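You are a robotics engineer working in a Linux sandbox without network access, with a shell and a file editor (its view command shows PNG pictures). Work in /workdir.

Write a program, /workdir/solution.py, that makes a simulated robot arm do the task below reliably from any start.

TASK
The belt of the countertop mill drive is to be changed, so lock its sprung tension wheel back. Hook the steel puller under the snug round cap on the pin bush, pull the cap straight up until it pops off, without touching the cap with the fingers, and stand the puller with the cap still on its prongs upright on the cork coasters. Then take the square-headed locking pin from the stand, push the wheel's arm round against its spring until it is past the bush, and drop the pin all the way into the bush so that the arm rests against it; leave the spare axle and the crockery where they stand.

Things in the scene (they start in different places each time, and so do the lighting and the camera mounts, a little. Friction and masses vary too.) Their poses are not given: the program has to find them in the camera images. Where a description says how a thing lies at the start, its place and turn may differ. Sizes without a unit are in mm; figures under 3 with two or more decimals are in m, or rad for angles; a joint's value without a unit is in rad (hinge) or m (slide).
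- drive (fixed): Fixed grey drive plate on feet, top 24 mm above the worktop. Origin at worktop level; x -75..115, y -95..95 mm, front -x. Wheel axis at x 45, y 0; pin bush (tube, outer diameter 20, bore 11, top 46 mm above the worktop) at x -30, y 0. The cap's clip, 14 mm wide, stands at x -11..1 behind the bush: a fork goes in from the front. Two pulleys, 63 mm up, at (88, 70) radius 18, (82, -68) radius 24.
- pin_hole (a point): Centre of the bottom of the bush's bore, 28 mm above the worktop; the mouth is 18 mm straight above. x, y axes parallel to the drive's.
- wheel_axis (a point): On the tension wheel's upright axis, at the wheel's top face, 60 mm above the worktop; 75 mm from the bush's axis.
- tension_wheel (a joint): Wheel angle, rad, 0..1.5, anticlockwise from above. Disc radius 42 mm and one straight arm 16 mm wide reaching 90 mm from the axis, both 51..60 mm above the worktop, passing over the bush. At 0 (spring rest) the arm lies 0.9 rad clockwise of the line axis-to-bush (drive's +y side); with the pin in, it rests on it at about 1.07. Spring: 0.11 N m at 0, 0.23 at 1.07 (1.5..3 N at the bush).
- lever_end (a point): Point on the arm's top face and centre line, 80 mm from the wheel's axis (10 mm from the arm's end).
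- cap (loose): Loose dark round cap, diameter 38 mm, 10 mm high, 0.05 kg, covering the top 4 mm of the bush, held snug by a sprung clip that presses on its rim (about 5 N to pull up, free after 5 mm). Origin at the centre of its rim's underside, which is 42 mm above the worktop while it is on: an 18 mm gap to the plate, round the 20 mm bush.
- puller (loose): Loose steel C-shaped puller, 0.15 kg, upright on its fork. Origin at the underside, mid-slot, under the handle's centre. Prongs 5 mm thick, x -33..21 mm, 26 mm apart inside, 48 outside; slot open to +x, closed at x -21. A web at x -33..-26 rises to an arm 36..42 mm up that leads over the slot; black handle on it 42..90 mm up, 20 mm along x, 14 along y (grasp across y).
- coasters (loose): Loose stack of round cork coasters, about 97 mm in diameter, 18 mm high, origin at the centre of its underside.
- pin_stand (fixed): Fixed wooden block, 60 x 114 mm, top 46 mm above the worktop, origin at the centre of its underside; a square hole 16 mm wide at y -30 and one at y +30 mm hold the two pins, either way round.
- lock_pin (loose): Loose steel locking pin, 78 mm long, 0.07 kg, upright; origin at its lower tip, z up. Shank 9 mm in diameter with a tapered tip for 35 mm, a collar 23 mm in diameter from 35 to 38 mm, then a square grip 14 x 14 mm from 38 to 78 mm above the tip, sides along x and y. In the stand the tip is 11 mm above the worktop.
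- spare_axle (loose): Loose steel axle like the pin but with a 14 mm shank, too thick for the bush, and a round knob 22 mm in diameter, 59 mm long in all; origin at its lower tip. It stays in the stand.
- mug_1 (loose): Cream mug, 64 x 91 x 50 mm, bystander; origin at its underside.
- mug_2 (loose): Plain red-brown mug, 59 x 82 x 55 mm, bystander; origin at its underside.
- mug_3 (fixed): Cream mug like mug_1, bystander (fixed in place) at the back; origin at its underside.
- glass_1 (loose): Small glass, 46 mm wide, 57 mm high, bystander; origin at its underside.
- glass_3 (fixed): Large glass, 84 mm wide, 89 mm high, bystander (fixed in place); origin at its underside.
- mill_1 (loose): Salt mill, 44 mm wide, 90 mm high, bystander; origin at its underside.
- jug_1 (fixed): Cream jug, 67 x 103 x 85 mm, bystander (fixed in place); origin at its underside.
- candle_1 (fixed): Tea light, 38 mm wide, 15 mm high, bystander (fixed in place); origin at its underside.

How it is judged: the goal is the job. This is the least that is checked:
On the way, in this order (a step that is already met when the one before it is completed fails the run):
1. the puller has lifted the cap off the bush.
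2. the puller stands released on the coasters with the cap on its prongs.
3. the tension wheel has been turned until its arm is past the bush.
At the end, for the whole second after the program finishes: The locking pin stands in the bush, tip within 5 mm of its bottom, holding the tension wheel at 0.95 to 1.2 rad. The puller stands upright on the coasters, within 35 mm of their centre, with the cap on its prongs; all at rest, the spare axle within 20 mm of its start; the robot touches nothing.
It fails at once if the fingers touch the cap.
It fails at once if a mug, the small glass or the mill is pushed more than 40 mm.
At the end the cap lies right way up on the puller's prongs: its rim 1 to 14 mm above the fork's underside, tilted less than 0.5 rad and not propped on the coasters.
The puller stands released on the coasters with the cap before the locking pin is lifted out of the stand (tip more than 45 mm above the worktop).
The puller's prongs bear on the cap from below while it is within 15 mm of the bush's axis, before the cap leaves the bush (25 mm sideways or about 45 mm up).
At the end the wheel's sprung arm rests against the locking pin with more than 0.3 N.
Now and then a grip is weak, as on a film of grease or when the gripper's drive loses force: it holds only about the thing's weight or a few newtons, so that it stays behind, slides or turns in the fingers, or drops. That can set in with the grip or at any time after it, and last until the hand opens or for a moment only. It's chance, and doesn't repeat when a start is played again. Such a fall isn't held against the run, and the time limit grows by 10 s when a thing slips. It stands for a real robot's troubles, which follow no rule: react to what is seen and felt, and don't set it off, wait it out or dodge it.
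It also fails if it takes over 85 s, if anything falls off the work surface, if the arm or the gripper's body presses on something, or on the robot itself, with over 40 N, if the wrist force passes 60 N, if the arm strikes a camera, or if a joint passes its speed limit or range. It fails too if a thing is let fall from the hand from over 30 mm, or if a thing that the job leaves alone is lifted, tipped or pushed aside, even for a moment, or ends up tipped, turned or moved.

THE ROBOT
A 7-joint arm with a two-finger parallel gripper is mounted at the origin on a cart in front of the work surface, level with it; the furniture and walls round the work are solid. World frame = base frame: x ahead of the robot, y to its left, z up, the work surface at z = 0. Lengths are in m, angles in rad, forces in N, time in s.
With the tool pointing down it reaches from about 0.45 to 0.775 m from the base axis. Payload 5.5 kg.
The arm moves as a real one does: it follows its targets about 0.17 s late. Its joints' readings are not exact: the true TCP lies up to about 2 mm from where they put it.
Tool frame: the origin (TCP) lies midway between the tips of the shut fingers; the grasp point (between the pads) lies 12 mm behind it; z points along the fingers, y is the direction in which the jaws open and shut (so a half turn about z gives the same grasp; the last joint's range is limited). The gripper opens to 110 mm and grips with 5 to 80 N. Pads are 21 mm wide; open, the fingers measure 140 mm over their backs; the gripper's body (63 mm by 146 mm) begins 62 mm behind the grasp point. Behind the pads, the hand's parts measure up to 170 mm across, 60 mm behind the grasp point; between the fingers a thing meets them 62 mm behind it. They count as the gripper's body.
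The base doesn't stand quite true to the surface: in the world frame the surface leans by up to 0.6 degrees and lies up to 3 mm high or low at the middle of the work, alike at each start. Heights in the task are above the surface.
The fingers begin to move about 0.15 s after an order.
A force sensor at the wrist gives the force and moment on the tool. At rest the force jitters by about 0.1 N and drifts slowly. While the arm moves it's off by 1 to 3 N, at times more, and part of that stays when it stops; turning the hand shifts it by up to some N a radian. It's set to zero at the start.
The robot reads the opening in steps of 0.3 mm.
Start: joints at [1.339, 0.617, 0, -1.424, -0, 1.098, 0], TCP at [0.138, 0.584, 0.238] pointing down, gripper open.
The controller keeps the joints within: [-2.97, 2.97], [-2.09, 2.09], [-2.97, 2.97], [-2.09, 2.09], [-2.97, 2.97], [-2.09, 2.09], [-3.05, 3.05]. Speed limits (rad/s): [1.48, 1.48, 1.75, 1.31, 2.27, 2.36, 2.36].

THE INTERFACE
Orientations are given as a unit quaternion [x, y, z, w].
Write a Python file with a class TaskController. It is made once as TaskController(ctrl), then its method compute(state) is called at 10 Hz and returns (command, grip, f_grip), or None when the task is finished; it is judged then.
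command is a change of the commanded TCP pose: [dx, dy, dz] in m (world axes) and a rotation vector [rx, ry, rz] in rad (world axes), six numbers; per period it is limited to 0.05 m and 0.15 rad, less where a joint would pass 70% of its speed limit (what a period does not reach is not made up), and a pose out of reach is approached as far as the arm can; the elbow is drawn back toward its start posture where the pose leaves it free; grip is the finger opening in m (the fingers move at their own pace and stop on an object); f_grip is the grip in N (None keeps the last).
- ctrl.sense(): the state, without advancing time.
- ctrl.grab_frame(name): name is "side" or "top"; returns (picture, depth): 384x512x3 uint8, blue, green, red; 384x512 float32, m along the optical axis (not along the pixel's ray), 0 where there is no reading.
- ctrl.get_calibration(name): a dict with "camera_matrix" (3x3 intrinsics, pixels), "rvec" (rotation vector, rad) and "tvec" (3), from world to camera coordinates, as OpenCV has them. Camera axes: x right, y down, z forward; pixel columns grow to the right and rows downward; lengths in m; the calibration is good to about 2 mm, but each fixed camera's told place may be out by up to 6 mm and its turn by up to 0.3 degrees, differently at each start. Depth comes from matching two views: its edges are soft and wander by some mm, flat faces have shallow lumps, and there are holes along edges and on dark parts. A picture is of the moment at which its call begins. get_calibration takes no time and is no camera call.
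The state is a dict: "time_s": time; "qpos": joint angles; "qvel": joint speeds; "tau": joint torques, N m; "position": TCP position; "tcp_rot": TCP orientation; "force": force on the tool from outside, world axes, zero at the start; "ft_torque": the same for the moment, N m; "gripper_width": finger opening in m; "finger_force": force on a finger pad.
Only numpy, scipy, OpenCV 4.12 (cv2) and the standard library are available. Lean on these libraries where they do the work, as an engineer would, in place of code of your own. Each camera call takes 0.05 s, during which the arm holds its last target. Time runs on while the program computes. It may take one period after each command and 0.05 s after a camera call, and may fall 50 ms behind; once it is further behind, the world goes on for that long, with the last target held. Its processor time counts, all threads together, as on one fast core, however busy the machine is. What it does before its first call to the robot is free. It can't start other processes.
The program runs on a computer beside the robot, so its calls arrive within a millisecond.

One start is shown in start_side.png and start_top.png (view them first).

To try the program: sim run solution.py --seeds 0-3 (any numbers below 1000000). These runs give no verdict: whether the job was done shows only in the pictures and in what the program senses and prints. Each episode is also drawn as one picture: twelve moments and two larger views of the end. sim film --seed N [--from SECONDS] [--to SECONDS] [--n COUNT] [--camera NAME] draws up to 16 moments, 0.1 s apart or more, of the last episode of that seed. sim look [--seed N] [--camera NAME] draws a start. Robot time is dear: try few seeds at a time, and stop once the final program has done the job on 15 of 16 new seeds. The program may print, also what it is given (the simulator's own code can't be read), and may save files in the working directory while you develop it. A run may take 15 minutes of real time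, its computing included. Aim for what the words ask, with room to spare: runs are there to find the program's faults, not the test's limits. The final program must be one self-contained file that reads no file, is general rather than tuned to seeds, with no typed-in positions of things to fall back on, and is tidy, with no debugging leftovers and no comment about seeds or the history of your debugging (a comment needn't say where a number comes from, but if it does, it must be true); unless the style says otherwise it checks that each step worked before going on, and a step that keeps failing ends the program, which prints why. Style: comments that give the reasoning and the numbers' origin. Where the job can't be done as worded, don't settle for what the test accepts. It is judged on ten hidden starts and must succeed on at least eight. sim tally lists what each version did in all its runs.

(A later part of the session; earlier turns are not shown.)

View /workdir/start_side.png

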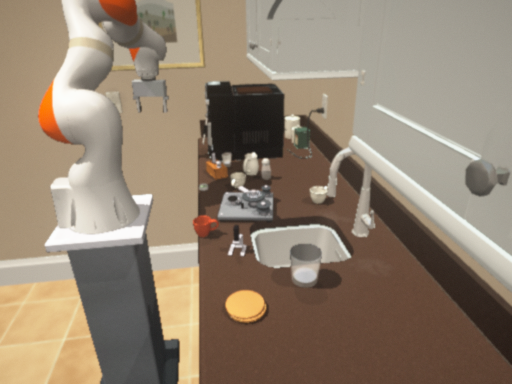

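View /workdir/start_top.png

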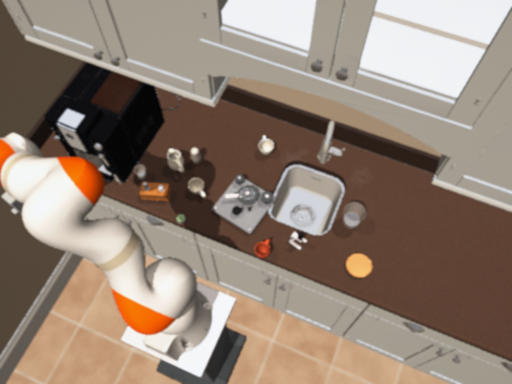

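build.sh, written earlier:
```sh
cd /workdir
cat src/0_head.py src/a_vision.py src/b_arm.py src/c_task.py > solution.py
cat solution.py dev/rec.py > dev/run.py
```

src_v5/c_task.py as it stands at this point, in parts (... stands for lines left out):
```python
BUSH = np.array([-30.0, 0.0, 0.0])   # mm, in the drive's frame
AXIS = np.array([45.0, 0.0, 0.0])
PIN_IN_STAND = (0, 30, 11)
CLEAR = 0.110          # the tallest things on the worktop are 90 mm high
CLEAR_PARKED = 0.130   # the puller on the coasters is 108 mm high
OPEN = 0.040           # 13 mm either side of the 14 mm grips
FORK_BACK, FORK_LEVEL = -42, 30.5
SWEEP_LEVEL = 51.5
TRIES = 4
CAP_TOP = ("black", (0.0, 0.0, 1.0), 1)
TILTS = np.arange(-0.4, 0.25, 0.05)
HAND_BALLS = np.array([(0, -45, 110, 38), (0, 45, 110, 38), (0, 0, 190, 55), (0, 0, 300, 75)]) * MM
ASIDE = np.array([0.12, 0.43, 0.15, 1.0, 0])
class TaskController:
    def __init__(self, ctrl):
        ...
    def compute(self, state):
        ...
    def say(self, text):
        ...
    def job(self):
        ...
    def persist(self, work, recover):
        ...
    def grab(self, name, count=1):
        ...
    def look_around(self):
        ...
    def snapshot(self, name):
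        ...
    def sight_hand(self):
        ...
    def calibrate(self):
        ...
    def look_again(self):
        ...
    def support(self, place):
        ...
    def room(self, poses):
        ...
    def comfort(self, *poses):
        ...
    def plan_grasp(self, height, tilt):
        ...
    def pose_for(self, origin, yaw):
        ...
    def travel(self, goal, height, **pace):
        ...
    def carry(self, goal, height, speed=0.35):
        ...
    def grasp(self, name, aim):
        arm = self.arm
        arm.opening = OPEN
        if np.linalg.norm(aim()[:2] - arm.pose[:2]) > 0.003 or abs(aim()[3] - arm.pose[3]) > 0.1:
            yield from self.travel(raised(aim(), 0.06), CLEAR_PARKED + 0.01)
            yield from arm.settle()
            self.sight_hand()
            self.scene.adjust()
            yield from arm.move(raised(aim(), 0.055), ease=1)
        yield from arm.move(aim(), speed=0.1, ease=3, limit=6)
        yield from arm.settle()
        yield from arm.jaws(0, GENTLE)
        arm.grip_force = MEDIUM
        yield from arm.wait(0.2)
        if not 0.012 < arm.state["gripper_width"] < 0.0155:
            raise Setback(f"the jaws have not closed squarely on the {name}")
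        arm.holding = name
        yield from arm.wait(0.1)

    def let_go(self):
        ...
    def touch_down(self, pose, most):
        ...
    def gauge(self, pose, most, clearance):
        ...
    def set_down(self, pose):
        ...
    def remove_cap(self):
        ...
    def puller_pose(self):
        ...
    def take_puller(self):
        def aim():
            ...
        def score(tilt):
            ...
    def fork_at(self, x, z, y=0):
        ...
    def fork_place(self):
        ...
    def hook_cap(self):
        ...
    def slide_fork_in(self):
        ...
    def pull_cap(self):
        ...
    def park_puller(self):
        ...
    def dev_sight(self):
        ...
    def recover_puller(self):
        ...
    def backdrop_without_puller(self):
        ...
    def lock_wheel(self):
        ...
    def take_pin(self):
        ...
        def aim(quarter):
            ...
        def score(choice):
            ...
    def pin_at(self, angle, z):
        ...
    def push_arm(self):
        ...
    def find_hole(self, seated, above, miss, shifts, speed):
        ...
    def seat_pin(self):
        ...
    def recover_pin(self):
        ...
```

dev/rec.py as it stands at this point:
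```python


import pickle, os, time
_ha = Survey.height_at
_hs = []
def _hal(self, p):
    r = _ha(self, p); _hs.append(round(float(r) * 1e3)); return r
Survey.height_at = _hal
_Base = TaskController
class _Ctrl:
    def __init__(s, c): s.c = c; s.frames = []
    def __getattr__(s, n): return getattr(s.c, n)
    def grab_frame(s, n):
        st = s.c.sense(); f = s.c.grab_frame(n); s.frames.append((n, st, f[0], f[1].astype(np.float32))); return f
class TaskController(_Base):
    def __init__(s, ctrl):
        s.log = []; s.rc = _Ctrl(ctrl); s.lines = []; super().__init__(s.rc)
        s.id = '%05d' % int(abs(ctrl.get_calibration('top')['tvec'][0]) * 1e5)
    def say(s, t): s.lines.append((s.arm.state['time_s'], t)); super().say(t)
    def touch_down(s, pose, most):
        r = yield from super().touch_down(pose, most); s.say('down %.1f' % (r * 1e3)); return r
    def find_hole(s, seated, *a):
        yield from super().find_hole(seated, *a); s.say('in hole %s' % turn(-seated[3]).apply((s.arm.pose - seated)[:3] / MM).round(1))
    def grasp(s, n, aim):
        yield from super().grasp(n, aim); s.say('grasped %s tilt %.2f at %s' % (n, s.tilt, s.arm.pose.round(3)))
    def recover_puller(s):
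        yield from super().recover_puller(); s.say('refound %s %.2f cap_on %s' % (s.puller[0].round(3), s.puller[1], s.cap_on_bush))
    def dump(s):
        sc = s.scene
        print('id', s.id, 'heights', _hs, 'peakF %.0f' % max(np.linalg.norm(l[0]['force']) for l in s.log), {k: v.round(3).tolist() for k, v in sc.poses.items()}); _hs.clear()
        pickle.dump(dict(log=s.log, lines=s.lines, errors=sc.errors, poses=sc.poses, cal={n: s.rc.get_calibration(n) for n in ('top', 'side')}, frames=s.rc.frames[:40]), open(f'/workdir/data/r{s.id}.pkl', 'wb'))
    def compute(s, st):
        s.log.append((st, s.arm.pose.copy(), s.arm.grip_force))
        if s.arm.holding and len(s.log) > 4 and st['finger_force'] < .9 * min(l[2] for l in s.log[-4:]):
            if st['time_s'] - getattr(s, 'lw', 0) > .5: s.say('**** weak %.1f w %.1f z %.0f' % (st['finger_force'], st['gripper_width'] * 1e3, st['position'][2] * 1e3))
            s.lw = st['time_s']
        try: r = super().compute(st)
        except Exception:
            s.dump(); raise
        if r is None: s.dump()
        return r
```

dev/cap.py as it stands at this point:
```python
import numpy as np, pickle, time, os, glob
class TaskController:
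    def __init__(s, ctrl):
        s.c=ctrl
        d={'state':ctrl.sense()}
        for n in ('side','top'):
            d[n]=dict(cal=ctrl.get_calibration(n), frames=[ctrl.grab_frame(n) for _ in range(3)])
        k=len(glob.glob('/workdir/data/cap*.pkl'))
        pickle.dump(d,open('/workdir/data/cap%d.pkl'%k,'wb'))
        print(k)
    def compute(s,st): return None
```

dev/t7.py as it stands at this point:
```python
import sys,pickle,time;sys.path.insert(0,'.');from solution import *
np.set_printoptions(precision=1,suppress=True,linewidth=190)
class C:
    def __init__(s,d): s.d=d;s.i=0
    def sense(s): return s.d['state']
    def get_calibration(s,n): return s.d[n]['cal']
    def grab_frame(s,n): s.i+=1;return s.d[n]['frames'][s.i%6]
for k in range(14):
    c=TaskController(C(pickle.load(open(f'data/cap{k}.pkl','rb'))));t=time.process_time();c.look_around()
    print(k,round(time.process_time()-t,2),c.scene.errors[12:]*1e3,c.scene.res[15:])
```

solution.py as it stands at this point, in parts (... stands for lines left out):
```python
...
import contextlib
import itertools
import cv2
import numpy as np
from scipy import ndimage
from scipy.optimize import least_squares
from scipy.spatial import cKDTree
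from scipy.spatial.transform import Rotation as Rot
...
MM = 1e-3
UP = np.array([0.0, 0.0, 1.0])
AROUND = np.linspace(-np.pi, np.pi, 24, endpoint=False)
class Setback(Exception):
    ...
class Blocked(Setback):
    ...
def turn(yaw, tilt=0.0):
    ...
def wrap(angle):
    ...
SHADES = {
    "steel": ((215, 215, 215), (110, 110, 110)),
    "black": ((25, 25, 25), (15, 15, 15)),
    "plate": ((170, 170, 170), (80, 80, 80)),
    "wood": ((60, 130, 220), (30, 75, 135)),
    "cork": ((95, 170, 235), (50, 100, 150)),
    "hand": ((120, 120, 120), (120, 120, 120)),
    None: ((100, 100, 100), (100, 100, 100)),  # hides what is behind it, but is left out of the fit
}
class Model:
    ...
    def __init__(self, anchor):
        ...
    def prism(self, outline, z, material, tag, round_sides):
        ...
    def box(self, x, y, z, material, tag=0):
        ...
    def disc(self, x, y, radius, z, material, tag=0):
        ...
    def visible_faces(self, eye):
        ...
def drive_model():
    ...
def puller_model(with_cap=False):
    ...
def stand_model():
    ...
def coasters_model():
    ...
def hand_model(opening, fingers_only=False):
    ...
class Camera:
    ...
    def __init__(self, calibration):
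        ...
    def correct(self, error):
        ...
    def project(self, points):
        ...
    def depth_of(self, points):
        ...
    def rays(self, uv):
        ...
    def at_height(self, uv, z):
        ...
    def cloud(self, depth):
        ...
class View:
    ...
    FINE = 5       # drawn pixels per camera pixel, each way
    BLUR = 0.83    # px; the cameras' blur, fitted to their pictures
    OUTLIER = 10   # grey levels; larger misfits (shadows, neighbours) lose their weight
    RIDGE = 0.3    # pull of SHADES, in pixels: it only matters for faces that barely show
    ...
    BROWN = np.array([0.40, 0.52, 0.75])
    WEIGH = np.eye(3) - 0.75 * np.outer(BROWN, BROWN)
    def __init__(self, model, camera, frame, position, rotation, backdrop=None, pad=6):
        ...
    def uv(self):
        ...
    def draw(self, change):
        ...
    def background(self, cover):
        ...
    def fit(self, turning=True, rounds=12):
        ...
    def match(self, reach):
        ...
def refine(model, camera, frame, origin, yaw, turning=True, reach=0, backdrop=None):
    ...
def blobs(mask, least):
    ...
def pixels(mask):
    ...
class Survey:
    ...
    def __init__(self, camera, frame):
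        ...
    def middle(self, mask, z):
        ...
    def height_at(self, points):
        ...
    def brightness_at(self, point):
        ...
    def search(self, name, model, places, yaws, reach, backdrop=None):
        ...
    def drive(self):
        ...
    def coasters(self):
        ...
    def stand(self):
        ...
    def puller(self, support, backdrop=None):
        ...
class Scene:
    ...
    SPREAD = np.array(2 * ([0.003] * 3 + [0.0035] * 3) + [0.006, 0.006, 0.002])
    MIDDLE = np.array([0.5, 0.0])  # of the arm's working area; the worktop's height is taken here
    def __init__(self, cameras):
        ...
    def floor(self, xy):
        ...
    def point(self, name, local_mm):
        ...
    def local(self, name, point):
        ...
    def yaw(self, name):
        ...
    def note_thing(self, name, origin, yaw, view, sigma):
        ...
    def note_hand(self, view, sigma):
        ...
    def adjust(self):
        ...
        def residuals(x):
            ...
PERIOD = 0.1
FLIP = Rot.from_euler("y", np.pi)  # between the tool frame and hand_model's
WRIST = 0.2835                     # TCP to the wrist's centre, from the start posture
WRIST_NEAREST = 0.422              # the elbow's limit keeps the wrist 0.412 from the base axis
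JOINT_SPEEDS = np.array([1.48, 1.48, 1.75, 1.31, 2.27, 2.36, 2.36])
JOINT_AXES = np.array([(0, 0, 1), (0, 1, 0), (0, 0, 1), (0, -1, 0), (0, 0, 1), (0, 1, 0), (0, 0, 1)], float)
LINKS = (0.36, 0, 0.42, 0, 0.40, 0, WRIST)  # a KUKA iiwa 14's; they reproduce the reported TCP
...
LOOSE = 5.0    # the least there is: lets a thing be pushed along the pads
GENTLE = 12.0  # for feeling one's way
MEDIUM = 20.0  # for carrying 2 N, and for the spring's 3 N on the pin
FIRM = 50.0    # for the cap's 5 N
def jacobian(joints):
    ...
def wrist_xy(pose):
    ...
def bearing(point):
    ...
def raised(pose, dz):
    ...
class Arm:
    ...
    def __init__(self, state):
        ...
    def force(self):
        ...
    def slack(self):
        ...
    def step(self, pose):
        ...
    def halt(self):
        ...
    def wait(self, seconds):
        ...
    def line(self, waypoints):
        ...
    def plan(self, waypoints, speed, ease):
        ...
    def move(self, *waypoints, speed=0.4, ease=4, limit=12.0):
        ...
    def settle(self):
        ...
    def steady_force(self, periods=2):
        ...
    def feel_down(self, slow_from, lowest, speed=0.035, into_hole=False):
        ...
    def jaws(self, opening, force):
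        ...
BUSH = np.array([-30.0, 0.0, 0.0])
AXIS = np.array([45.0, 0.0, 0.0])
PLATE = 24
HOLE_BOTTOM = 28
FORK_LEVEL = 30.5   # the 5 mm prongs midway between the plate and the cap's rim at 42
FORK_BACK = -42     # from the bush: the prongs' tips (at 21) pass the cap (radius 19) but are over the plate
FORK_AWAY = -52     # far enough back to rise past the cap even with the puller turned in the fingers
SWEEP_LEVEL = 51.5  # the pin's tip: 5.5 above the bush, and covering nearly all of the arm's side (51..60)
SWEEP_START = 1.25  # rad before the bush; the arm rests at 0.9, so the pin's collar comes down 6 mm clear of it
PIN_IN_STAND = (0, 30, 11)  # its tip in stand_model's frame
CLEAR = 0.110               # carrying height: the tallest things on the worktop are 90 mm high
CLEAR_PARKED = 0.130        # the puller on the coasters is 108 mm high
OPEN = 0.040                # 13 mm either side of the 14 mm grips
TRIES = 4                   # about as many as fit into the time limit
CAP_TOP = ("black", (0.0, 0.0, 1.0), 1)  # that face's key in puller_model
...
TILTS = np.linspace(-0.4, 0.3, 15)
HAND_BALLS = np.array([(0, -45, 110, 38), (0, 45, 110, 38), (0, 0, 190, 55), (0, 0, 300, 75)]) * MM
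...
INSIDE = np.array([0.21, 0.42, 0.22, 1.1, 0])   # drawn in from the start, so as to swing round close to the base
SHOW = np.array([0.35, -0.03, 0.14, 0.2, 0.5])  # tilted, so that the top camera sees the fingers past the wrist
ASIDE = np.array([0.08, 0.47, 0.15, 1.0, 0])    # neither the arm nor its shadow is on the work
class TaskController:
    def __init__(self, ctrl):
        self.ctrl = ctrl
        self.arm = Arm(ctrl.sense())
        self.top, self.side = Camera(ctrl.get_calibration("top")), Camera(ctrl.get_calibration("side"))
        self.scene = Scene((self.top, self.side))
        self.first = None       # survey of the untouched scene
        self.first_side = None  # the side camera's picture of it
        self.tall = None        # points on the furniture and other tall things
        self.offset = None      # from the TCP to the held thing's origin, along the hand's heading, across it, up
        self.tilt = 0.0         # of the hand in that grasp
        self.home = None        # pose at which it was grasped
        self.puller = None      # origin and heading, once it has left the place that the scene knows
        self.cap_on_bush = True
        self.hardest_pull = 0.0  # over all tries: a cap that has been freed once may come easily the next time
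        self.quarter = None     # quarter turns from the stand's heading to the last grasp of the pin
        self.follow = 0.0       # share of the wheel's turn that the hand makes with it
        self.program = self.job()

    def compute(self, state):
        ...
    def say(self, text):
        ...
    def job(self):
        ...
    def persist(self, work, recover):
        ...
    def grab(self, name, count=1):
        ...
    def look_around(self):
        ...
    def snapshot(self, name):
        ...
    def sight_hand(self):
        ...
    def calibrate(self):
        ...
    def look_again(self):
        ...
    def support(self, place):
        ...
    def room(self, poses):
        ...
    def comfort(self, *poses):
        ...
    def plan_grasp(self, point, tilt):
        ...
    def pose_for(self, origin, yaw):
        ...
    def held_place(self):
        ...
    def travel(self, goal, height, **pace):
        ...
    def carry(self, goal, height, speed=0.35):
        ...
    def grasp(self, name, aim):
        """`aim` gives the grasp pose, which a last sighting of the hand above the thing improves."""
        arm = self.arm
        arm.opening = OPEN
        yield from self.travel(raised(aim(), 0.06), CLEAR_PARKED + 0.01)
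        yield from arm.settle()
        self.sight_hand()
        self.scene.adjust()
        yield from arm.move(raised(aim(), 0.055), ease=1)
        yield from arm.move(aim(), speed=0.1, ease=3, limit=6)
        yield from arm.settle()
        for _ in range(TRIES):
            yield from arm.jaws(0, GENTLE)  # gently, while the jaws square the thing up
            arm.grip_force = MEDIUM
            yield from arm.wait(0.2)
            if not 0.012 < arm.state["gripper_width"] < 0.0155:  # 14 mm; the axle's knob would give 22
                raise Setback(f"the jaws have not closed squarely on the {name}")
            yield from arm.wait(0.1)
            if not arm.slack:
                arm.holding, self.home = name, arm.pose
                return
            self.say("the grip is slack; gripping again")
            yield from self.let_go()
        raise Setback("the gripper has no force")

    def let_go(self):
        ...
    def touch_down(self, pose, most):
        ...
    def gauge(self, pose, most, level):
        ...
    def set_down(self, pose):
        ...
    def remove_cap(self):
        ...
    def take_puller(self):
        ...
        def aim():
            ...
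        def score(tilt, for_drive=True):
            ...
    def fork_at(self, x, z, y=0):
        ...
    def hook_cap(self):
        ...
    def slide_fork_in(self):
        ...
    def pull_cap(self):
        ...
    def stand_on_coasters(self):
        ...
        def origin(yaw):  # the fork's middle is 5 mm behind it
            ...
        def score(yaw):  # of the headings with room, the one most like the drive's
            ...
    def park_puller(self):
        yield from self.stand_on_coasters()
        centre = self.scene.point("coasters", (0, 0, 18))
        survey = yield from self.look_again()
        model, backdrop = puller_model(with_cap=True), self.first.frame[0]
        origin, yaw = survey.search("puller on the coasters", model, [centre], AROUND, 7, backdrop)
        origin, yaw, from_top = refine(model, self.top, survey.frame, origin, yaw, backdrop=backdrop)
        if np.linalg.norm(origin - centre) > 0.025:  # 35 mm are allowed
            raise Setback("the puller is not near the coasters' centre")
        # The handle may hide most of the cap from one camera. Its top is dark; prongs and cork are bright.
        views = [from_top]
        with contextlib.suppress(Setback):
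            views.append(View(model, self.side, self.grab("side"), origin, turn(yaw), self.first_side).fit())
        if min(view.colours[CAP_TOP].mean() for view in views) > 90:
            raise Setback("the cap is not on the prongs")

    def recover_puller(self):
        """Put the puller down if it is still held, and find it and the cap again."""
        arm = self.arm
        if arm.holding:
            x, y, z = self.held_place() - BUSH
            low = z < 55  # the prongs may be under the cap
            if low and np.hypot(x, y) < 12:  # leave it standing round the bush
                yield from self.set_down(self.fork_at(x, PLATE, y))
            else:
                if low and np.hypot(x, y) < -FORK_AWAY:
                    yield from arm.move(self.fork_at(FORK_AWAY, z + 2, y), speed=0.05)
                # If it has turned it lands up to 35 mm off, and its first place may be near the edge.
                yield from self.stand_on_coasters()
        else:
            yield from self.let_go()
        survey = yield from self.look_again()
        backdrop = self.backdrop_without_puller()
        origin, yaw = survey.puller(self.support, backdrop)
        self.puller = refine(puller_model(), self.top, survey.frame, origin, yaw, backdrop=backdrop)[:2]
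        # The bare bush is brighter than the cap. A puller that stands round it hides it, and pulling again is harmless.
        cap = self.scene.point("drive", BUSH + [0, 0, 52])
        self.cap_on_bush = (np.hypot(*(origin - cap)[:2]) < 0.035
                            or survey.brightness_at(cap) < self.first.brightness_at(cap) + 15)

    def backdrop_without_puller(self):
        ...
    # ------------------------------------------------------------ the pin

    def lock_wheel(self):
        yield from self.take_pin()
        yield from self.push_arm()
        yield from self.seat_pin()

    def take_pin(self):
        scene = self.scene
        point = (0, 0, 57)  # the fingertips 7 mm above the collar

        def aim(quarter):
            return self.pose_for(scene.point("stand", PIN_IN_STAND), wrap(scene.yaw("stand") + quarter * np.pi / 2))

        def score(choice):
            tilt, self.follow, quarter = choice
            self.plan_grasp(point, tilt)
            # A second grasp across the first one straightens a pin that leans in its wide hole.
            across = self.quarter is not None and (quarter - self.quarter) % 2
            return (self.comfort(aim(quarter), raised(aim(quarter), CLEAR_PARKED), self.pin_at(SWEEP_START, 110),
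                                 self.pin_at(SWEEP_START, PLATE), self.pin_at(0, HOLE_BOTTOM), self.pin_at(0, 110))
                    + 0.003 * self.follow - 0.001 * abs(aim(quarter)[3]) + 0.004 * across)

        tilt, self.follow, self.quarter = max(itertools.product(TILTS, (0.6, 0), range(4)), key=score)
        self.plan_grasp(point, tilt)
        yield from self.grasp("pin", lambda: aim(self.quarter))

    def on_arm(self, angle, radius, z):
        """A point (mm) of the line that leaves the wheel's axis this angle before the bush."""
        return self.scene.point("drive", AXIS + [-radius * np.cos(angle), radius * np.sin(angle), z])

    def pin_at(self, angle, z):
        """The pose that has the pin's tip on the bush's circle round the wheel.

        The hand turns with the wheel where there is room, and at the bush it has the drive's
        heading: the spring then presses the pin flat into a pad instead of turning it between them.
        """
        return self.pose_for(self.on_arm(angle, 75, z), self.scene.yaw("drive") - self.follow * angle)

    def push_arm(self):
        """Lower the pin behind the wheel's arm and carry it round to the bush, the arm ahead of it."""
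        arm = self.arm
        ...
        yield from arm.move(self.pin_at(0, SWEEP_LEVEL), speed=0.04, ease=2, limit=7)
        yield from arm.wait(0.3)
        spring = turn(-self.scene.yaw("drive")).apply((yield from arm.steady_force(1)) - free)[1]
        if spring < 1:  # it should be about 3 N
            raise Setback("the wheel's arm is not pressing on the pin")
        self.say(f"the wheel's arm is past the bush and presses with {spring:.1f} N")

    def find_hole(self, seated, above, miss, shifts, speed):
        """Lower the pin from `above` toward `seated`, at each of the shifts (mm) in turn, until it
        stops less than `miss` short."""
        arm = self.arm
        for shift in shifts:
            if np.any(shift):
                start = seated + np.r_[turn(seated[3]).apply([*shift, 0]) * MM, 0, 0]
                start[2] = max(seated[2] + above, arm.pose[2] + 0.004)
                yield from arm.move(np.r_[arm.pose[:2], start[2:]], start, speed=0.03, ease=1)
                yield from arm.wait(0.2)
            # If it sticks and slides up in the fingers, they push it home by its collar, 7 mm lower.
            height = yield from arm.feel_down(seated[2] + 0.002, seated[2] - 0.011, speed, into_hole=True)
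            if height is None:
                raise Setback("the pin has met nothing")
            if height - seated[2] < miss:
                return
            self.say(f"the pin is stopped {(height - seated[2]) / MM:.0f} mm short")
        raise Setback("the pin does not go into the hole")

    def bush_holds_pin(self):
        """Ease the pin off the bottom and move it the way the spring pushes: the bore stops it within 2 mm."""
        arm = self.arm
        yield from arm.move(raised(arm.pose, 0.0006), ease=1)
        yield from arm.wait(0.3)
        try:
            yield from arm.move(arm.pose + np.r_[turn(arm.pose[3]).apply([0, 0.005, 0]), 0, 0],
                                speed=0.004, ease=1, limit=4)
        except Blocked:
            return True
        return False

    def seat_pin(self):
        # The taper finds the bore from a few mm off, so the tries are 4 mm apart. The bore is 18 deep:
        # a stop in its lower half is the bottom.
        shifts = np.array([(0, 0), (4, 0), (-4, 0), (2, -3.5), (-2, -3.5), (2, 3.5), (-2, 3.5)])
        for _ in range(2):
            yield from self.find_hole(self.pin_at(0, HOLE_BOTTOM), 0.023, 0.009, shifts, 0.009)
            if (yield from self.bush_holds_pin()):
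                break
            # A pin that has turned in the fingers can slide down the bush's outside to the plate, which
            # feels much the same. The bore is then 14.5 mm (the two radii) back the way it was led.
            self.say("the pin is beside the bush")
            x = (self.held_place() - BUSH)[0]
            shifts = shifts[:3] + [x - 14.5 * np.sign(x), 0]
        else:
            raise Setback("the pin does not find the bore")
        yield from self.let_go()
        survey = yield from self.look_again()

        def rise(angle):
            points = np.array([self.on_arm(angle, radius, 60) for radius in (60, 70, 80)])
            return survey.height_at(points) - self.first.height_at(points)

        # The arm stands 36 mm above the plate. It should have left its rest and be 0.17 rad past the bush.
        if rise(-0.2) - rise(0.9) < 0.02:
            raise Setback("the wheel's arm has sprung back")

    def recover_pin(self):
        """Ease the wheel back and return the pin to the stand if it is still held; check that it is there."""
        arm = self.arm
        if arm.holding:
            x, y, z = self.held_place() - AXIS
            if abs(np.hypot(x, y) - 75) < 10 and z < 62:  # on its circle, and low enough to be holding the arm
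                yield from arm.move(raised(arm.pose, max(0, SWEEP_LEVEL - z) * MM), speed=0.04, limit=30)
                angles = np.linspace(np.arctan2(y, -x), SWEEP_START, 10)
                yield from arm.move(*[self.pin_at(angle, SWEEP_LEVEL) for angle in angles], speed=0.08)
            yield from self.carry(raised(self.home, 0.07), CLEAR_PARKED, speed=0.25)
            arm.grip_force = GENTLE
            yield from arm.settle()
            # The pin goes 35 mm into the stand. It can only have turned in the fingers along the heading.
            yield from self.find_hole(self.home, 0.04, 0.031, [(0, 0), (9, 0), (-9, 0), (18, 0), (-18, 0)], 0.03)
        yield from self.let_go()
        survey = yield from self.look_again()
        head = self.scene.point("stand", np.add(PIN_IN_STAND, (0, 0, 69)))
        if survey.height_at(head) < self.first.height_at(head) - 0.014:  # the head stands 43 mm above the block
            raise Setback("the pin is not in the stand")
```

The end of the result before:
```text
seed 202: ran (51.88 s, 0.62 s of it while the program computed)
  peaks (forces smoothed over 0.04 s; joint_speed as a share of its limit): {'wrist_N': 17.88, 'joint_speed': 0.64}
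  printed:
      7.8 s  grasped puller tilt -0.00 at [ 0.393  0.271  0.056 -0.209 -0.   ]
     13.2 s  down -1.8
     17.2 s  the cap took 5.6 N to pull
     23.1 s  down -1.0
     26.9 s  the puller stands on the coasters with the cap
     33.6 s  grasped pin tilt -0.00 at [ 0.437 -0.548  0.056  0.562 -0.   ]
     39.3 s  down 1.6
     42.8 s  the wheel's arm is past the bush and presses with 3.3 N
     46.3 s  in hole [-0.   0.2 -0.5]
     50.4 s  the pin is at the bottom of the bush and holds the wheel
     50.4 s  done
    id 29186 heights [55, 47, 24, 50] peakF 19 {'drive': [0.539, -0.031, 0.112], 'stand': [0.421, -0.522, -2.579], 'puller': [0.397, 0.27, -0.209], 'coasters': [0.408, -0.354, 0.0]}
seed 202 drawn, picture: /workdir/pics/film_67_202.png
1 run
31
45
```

```bash
cd /workdir; sim film --seed 202 --from 43.2 --to 45 --n 1 --camera side; ls -t pics/part* | head -1; python3 - <<'EOF'
import cv2,numpy as np,glob,os
a=cv2.imread('pics/part_5_202.png')[190:270,250:330]
g=cv2.imread(sorted(glob.glob('pics/part*_202.png'),key=os.path.getmtime)[-1])[190:270,250:330]
b=cv2.imread('pics/part_4_202.png')
cr=lambda i,x,y:b[225*(i//4)+y:225*(i//4)+y+50,300*(i%4)+x:300*(i%4)+x+50]
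ims=[a,g,cr(3,120,75),cr(7,110,140),cr(8,110,140),cr(9,110,140),cr(10,110,140),cr(11,110,140)]
ims=[cv2.resize(np.clip(i*1.6,0,255).astype(np.uint8),(400,400),interpolation=cv2.INTER_CUBIC) for i in ims]
cv2.imwrite('pics/g.png',np.vstack([np.hstack(ims[:4]),np.hstack(ims[4:])]))
EOF
```

View /workdir/pics/g.png

```text
picture: /workdir/pics/part_6_202.png
pics/part_6_202.png
```

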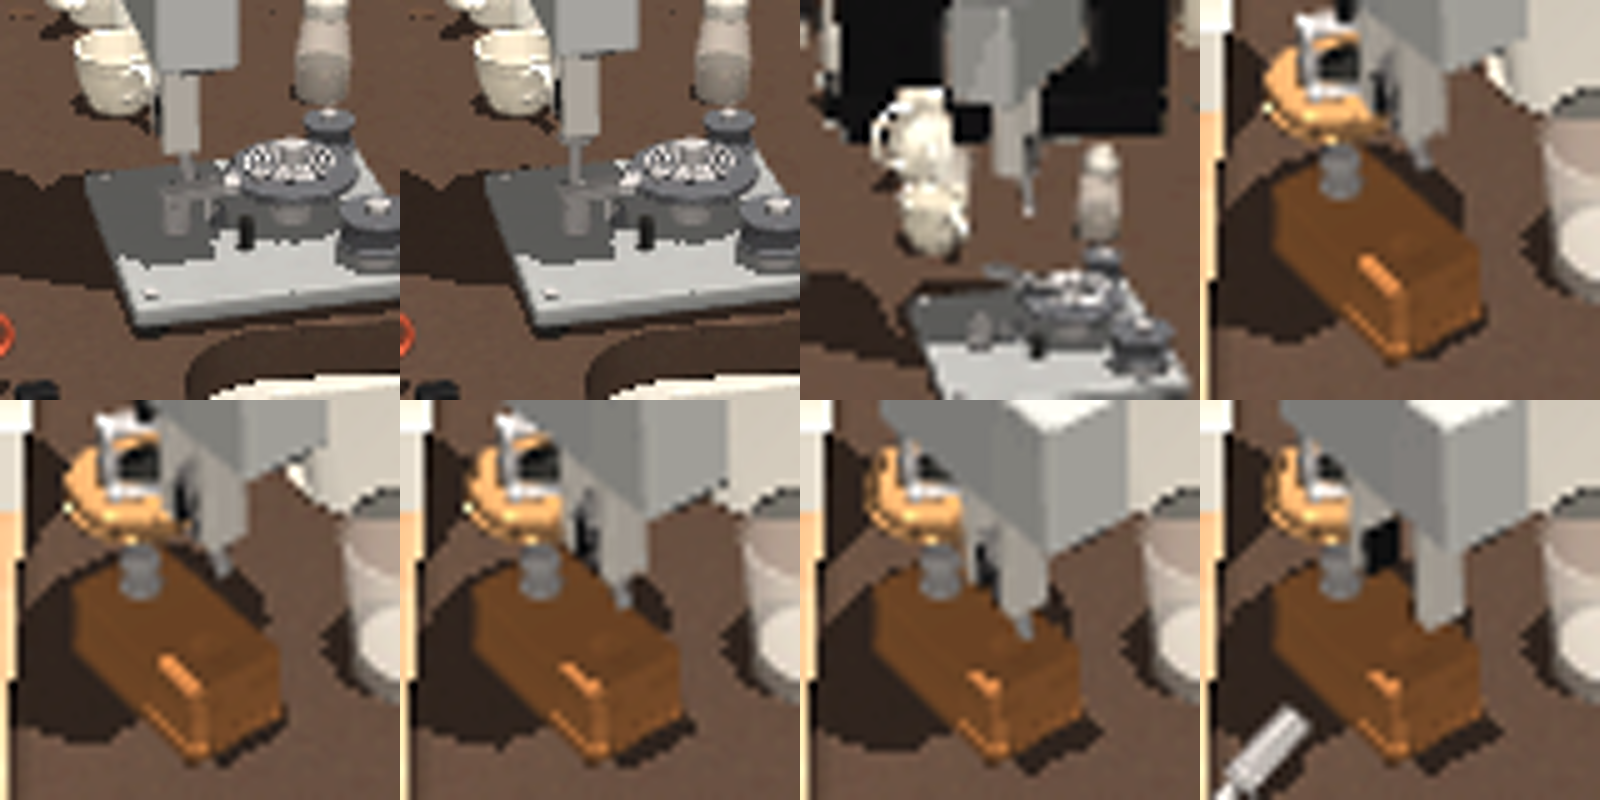

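```bash
cd /workdir
python3 - <<'EOF'
p='src/c_task.py'; s=open(p).read()
old=s[s.index("    def take_pin(self):"):s.index("    def on_arm(")]
s=s.replace(old,'''    def pin_in_stand(self, quarter):
        return self.pose_for(self.scene.point("stand", PIN_IN_STAND),
                             wrap(self.scene.yaw("stand") + quarter * np.pi / 2))

    def take_pin(self):
        point = (0, 0, 57)  # the fingertips 7 mm above the collar

        def score(choice):
            tilt, self.follow, quarter = choice
            self.plan_grasp(point, tilt)
            grasp = self.pin_in_stand(quarter)
            # A second grasp across the first one straightens a pin that leans in its wide hole.
            across = self.quarter is not None and (quarter - self.quarter) % 2
            return (self.comfort(grasp, raised(grasp, CLEAR_PARKED), self.pin_at(SWEEP_START, 110),
                                 self.pin_at(SWEEP_START, PLATE), self.pin_at(0.6, SWEEP_LEVEL),
                                 self.pin_at(0, HOLE_BOTTOM), self.pin_at(0, 110))
                    + 0.01 * self.follow - 0.001 * abs(grasp[3]) + 0.004 * across)

        tilt, self.follow, self.quarter = max(itertools.product(TILTS, (1, 0.5, 0), range(4)), key=score)
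        self.plan_grasp(point, tilt)
        yield from self.grasp("pin", lambda: self.pin_in_stand(self.quarter))

''')
s=s.replace('''        The hand turns with the wheel where there is room, and at the bush it has the drive's
        heading: the spring then presses the pin flat into a pad instead of turning it between them.
''','''        The hand turns with the wheel as far as there is room, and at the bush it has the drive's
        heading: the spring then presses the pin flat into a pad instead of turning it between them.
''')
s=s.replace('''        self.home = None        # pose at which it was grasped
''','').replace("arm.holding, self.home = name, arm.pose","arm.holding = name")
old=s[s.index("    def find_hole("):s.index("    def bush_holds_pin(")]
s=s.replace(old,'''    def sink_pin(self, seated, speed):
        """Lower the pin toward `seated`; returns how many mm short of that it stops."""
        # If it sticks and slides up in the fingers, they push it home by its collar, 7 mm lower.
        height = yield from self.arm.feel_down(seated[2] + 0.002, seated[2] - 0.014, speed, into_hole=True)
        if height is None:
            raise Setback("the pin has met nothing")
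        return (height - seated[2]) / MM

    def shift_pin(self, pose, shift):
        """Lift the pin, to `pose` at least, and take it beside that by `shift` (mm along and across the heading)."""
        arm = self.arm
        goal = pose + np.r_[turn(pose[3]).apply([*shift, 0]) * MM, 0, 0]
        goal[2] = max(goal[2], arm.pose[2] + 0.004)
        yield from arm.move(np.r_[arm.pose[:2], goal[2:]], goal, speed=0.03, ease=1)
        yield from arm.wait(0.2)

''')
old=s[s.index("    def seat_pin(self):"):s.index("        survey = yield from self.look_again()\n\n        def rise")]
s=s.replace(old,'''    def find_bore(self):
        arm = self.arm
        seated = self.pin_at(0, HOLE_BOTTOM)
        # The taper finds the bore from a few mm off, so the tries are 4 mm apart. Most lie along the
        # heading, the only way that the tip can swing if the pin turns in the fingers.
        shifts = [(0, 0), (4, 0), (-4, 0), (-8, 0), (8, 0), (0, -3.5), (0, 3.5), (-12, 0), (12, 0), (-16, 0), (16, 0)]
        for attempt in range(8):
            shift = shifts.pop(0)
            if attempt:
                yield from self.shift_pin(self.pin_at(0, SWEEP_LEVEL), shift)
            short = yield from self.sink_pin(seated, 0.009)
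            if 2.5 < short < 9:  # a turned pin binds in the bore; a loose grip lets it straighten
                arm.grip_force = LOOSE
                yield from arm.wait(0.2)
                short = yield from self.sink_pin(seated, 0.009)
                arm.grip_force = MEDIUM
            if short < 9 and (yield from self.bush_holds_pin()):  # the bore is 18 deep
                return
            self.say(f"the pin has missed the bore and stopped {short:.0f} mm short")
            if short < 15:
                # Lower than the bush's top, so it has slid down the outside. The bore is then
                # 14.5 mm (the two radii) back the way it was led, or else back toward the middle.
                x = (self.held_place() - BUSH)[0]
                bore = x - 14.5 * np.sign(x - shift[0] if abs(x - shift[0]) > 0.5 else x)
                shifts.sort(key=lambda other: np.hypot(other[0] - bore, other[1]))
        raise Setback("the pin does not find the bore")

    def seat_pin(self):
        yield from self.find_bore()
        yield from self.let_go()
''')
old=s[s.index("    def recover_pin(self):"):]
s=s.replace(old,'''    def put_pin_back(self):
        arm = self.arm
        x, y, z = self.held_place() - AXIS
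        if abs(np.hypot(x, y) - 75) < 25 and z < 62:  # it may be holding the arm: ease the wheel back
            yield from arm.move(raised(arm.pose, max(0, SWEEP_LEVEL - z) * MM), speed=0.04, limit=30)
            angles = np.linspace(np.arctan2(y, -x), SWEEP_START, 10)
            yield from arm.move(*[self.pin_at(angle, SWEEP_LEVEL) for angle in angles], speed=0.08)
        seated = self.pin_in_stand(self.quarter)
        yield from self.carry(raised(seated, 0.06), CLEAR_PARKED, speed=0.25)
        arm.grip_force = GENTLE
        yield from arm.settle()
        for x in (0, -9, 9, -18, 18):  # the hole is 16 mm wide
            if x:
                yield from self.shift_pin(raised(seated, 0.04), (x, 0))
            # The block's top would stop it 35 mm short, or 28 if it has slid up in the fingers.
            if (yield from self.sink_pin(seated, 0.03)) < 20:
                return
        raise Setback("the pin does not go back into the stand")

    def recover_pin(self):
        """Return the pin to the stand if it is still held, and check that it is there."""
        if self.arm.holding:
            yield from self.put_pin_back()
        yield from self.let_go()
        survey = yield from self.look_again()
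        head = self.scene.point("stand", np.add(PIN_IN_STAND, (0, 0, 69)))
        if survey.height_at(head) < self.first.height_at(head) - 0.014:  # the head stands 43 mm above the block
            raise Setback("the pin is not in the stand")
''')
open(p,'w').write(s)
p='dev/rec.py'; s=open(p).read()
old=s[s.index("    def find_hole"):s.index("    def grasp")]
s=s.replace(old,'''    def sink_pin(s, seated, *a):
        r = yield from super().sink_pin(seated, *a); s.say('sunk %s' % turn(-seated[3]).apply((s.arm.pose - seated)[:3] / MM).round(1)); return r
''').replace("tilt %.2f at %s' % (n, s.tilt,","tilt %.2f follow %.1f at %s' % (n, s.tilt, s.follow,")
open(p,'w').write(s)
EOF
sh dev/build.sh; python3 -m pyflakes solution.py; awk 'length>120{print FILENAME": "FNR}' solution.py
cat > dev/t7.py <<'EOF'
import sys,pickle,time,glob;sys.path.insert(0,'.');from solution import *
import solution as S
np.set_printoptions(precision=1,suppress=True,linewidth=190)
class C:
    def __init__(s,d): s.d=d;s.i=0
    def sense(s): return s.d['state']
    def get_calibration(s,n): return s.d[n]['cal']
    def grab_frame(s,n): s.i+=1;return s.d[n]['frames'][s.i%3]
sc=[];m=View.match
def mm(s,r): v=m(s,r); sc.append(v); return v
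View.match=mm
se=Survey.search; best={}
def ss(s,name,model,places,*a,**k):
    sc.clear()
    try: return se(s,name,model,places,*a,**k)
    finally:
        per=sorted(np.reshape(sc,(len(places),-1)).max(1))[::-1] if places else []
        best[name.split()[-1]]='/'.join('%.2f'%x for x in per[:3])
Survey.search=ss
tiles=[]
ks=[int(a) for a in sys.argv[1:]] or range(len(glob.glob('data/cap*.pkl')))
for k in ks:
    d=pickle.load(open(f'data/cap{k}.pkl','rb'));c=TaskController(C(d));t=time.process_time();best.clear()
    try: c.look_around()
    except Setback as e: print(k,'FAIL',e,best); continue
    s=c.scene; res=[np.abs(cam.project(s.point(n,a))-uv).max() for cam,n,a,uv,*_ in s.thing_seen]
    print(k,round(time.process_time()-t,2),best,np.array(res))
    im=d['top']['frames'][0][0]; row=[]
    for n,pts in (('drive',[(-30,0,52),(45,0,60)]),('stand',[(0,30,89)]),('puller',[(21,18,5),(21,-18,5)]),('coasters',[(0,0,18)])):
        u,v=np.round(c.top.project(s.point(n,(10,0,30) if n=='drive' else (0,0,30)))).astype(int); r=30 if n=='drive' else 20
        crop=cv2.resize(im[v-r:v+r,u-r:u+r],(120,120),interpolation=cv2.INTER_CUBIC); crop=(255*(crop/255)**.7).astype(np.uint8)
        for p in pts: q=(c.top.project(s.point(n,p))-[u-r,v-r]+.5)*60/r; cv2.circle(crop,tuple(int(x) for x in q),2,(0,255,0),-1)
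        row.append(crop)
    row=np.hstack(row); cv2.putText(row,str(k),(2,12),0,.45,(255,255,0)); tiles.append(row)
while len(tiles)%4: tiles.append(tiles[0]*0)
cv2.imwrite('pics/g.png',np.vstack([np.hstack(tiles[i:i+4]) for i in range(0,len(tiles),4)]))
EOF
python3 dev/t7.py
```

```text
0 0.88 {'drive': '0.83', 'stand': '0.94', 'puller': '0.87/0.65/0.55', 'coasters': '0.98'} [0.  0.  0.1 0.1 0.1 0.1 0.6 0.2]
1 0.84 {'drive': '0.72', 'stand': '0.86', 'puller': '0.90/0.55/0.51', 'coasters': '0.99'} [0.  0.  0.1 0.1 0.1 0.2 0.2 0.3]
2 0.61 {'drive': '0.89', 'stand': '0.93', 'puller': '0.93/0.62/0.52', 'coasters': '0.92'} [0.  0.  0.1 0.2 0.1 0.  0.4 0.3]
3 0.65 {'drive': '0.81', 'stand': '0.74', 'puller': '0.84/0.60/0.57', 'coasters': '0.99'} [0.1 0.1 0.1 0.3 0.2 0.6 0.3 0.4]
4 0.72 {'drive': '0.85', 'stand': '0.92', 'puller': '0.94/0.65/0.50', 'coasters': '0.97'} [0.  0.  0.1 0.1 0.  0.1 0.2 0.5]
5 0.55 {'drive': '0.86', 'stand': '0.92', 'puller': '0.71/0.64/0.46', 'coasters': '0.98'} [0.  0.1 0.2 0.1 0.3 0.7 0.6 0.2]
6 0.55 {'drive': '0.81', 'stand': '0.94', 'puller': '0.90/0.62/0.47', 'coasters': '0.98'} [0.  0.  0.1 0.2 0.1 0.3 0.2 0.2]
7 0.81 {'drive': '0.77', 'stand': '0.94', 'puller': '0.92/0.61/0.49', 'coasters': '0.98'} [0.  0.  0.  0.1 0.1 0.  0.3 0.3]
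8 0.66 {'drive': '0.82', 'stand': '0.70', 'puller': '0.94/0.60/0.56', 'coasters': '0.99'} [0.  0.1 0.1 0.1 0.1 0.2 0.6 0.3]
9 0.6 {'drive': '0.74', 'stand': '0.95', 'puller': '0.93/0.67/0.33', 'coasters': '0.95'} [0.  0.  0.  0.2 0.  0.  0.  0.9]
10 0.65 {'drive': '0.84', 'stand': '0.90', 'puller': '0.89/0.59/0.56', 'coasters': '0.94'} [0.  0.1 0.1 0.1 0.2 0.7 0.2 0.3]
11 0.51 {'drive': '0.74', 'stand': '0.89', 'puller': '0.88/0.57/0.27', 'coasters': '0.94'} [0.  0.1 0.1 0.1 0.1 0.2 0.1 1.1]
12 0.74 {'drive': '0.89', 'stand': '0.93', 'puller': '0.90/0.65/0.45', 'coasters': '0.97'} [0.1 0.1 0.1 0.1 0.1 0.1 0.4 1.3]
13 0.56 {'drive': '0.78', 'stand': '0.95', 'puller': '0.95/0.60/0.51', 'coasters': '0.95'} [0.  0.  0.  0.1 0.1 0.1 0.  1. ]
14 0.5 {'drive': '0.72', 'stand': '0.85', 'puller': '0.88/0.61/0.29', 'coasters': '0.96'} [0.  0.  0.1 0.2 0.1 0.1 0.5 0.6]
15 FAIL no stack of coasters is to be seen {'drive': '0.73', 'stand': '0.96', 'puller': '0.91/0.67/0.32', 'coasters': ''}
16 0.56 {'drive': '0.86', 'stand': '0.92', 'puller': '0.88/0.66/0.40', 'coasters': '0.98'} [0.  0.  0.1 0.1 0.2 0.1 1.  0.1]
17 0.61 {'drive': '0.82', 'stand': '0.82', 'puller': '0.87/0.61/0.57', 'coasters': '0.90'} [0.  0.  0.1 0.1 0.1 0.  0.3 0.5]
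18 0.59 {'drive': '0.73', 'stand': '0.93', 'puller': '0.62/0.58/0.56', 'coasters': '0.95'} [0.  0.  0.1 0.1 0.  0.1 0.2 0.6]
19 0.6 {'drive': '0.79', 'stand': '0.91', 'puller': '0.89/0.58/0.55', 'coasters': '0.98'} [0.  0.  0.1 0.1 0.1 0.  0.5 0.2]
20 0.71 {'drive': '0.78', 'stand': '0.89', 'puller': '0.93/0.57/0.54', 'coasters': '0.98'} [0.  0.  0.  0.1 0.1 0.2 0.  0.2]
21 0.8 {'drive': '0.79', 'stand': '0.71', 'puller': '0.89/0.68/0.38', 'coasters': '0.99'} [0.  0.  0.1 0.  0.  0.1 0.1 0.2]
22 0.84 {'drive': '0.86', 'stand': '0.89', 'puller': '0.84/0.58/0.55', 'coasters': '0.97'} [0.  0.  0.1 0.2 0.1 0.1 0.6 1.2]
23 0.74 {'drive': '0.83', 'stand': '0.88', 'puller': '0.92/0.63/0.48', 'coasters': '0.98'} [0.  0.  0.  0.2 0.1 0.  0.4 0.3]
24 0.63 {'drive': '0.79', 'stand': '0.81', 'puller': '0.96/0.60/0.41', 'coasters': '0.99'} [0.  0.  0.1 0.1 0.1 0.2 0.2 0.4]
25 0.52 {'drive': '0.77', 'stand': '0.81', 'puller': '0.90/0.57/0.41', 'coasters': '0.98'} [0.1 0.  0.2 0.2 0.2 0.1 1.4 0.3]
26 0.71 {'drive': '0.74', 'stand': '0.87', 'puller': '0.84/0.62/0.34', 'coasters': '0.98'} [0.  0.  0.  0.1 0.  0.1 0.1 0.4]
27 0.52 {'drive': '0.87', 'stand': '0.93', 'puller': '0.93/0.63/0.49', 'coasters': '0.98'} [0.  0.1 0.1 0.2 0.3 0.5 0.2 0.5]
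28 0.5 {'drive': '0.84', 'stand': '0.96', 'puller': '0.93/0.66/0.44', 'coasters': '0.98'} [0.  0.  0.1 0.1 0.1 0.1 0.4 0.4]
29 0.61 {'drive': '0.81', 'stand': '0.95', 'puller': '0.92/0.60/0.54', 'coasters': '0.96'} [0.  0.  0.1 0.1 0.1 0.  0.6 0.4]
30 0.56 {'drive': '0.83', 'stand': '0.92', 'puller': '0.82/0.57/0.50', 'coasters': '0.90'} [0.  0.  0.1 0.1 0.1 0.2 0.2 0.3]
31 0.59 {'drive': '0.66', 'stand': '0.65', 'puller': '0.93/0.57/0.30', 'coasters': '0.85/0.38'} [0.  0.1 0.  0.2 0.  0.1 0.1 0.8]
32 0.62 {'drive': '0.78', 'stand': '0.87', 'puller': '0.93/0.65/0.28', 'coasters': '0.97'} [0.  0.1 0.1 0.1 0.1 0.1 0.7 0.1]
33 0.69 {'drive': '0.78', 'stand': '0.91', 'puller': '0.58/0.50/0.39', 'coasters': '0.97'} [0.  0.  0.4 0.4 0.1 0.  2.2 0.4]
34 0.65 {'drive': '0.84', 'stand': '0.95', 'puller': '0.95/0.62/0.51', 'coasters': '0.98'} [0.  0.  0.2 0.1 0.1 0.2 0.2 0.3]
35 0.66 {'drive': '0.86', 'stand': '0.91', 'puller': '0.96/0.63/0.58', 'coasters': '0.97'} [0.  0.1 0.1 0.3 0.2 1.  0.1 0.9]
36 0.55 {'drive': '0.83', 'stand': '0.94', 'puller': '0.92/0.65/0.27', 'coasters': '0.99'} [0.  0.1 0.1 0.1 0.3 0.9 0.3 0.2]
37 0.53 {'drive': '0.86', 'stand': '0.93', 'puller': '0.96/0.60/0.54', 'coasters': '0.78'} [0.  0.1 0.1 0.1 0.2 0.3 0.2 0.3]
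38 0.57 {'drive': '0.90', 'stand': '0.91', 'puller': '0.88/0.59/0.57', 'coasters': '0.98'} [0.  0.  0.1 0.1 0.1 0.1 0.6 0.3]
39 0.62 {'drive': '0.81', 'stand': '0.92', 'puller': '0.83/0.59/0.57', 'coasters': '0.96'} [0.  0.  0.1 0.1 0.  0.1 0.1 0.7]
40 0.71 {'drive': '0.86', 'stand': '0.95', 'puller': '0.74/0.62/0.54', 'coasters': '0.98'} [0.  0.  0.1 0.1 0.1 0.1 1.8 0.3]
41 0.6 {'drive': '0.80', 'stand': '0.87', 'puller': '0.67/0.61/0.54', 'coasters': '0.96'} [0.1 0.1 0.1 0.2 0.3 0.6 0.5 0.3]
42 0.57 {'drive': '0.80', 'stand': '0.95', 'puller': '0.86/0.61/0.32', 'coasters': '0.82'} [0.  0.  0.1 0.1 0.1 0.2 0.2 0.1]
43 0.61 {'drive': '0.87', 'stand': '0.94', 'puller': '0.96/0.67/0.46', 'coasters': '0.90'} [0.  0.  0.1 0.  0.1 0.4 0.1 0. ]
44 0.58 {'drive': '0.85', 'stand': '0.91', 'puller': '0.91/0.62/0.29', 'coasters': '0.99'} [0.  0.1 0.1 0.1 0.  0.1 0.2 0.5]
```

View /workdir/pics/g.png

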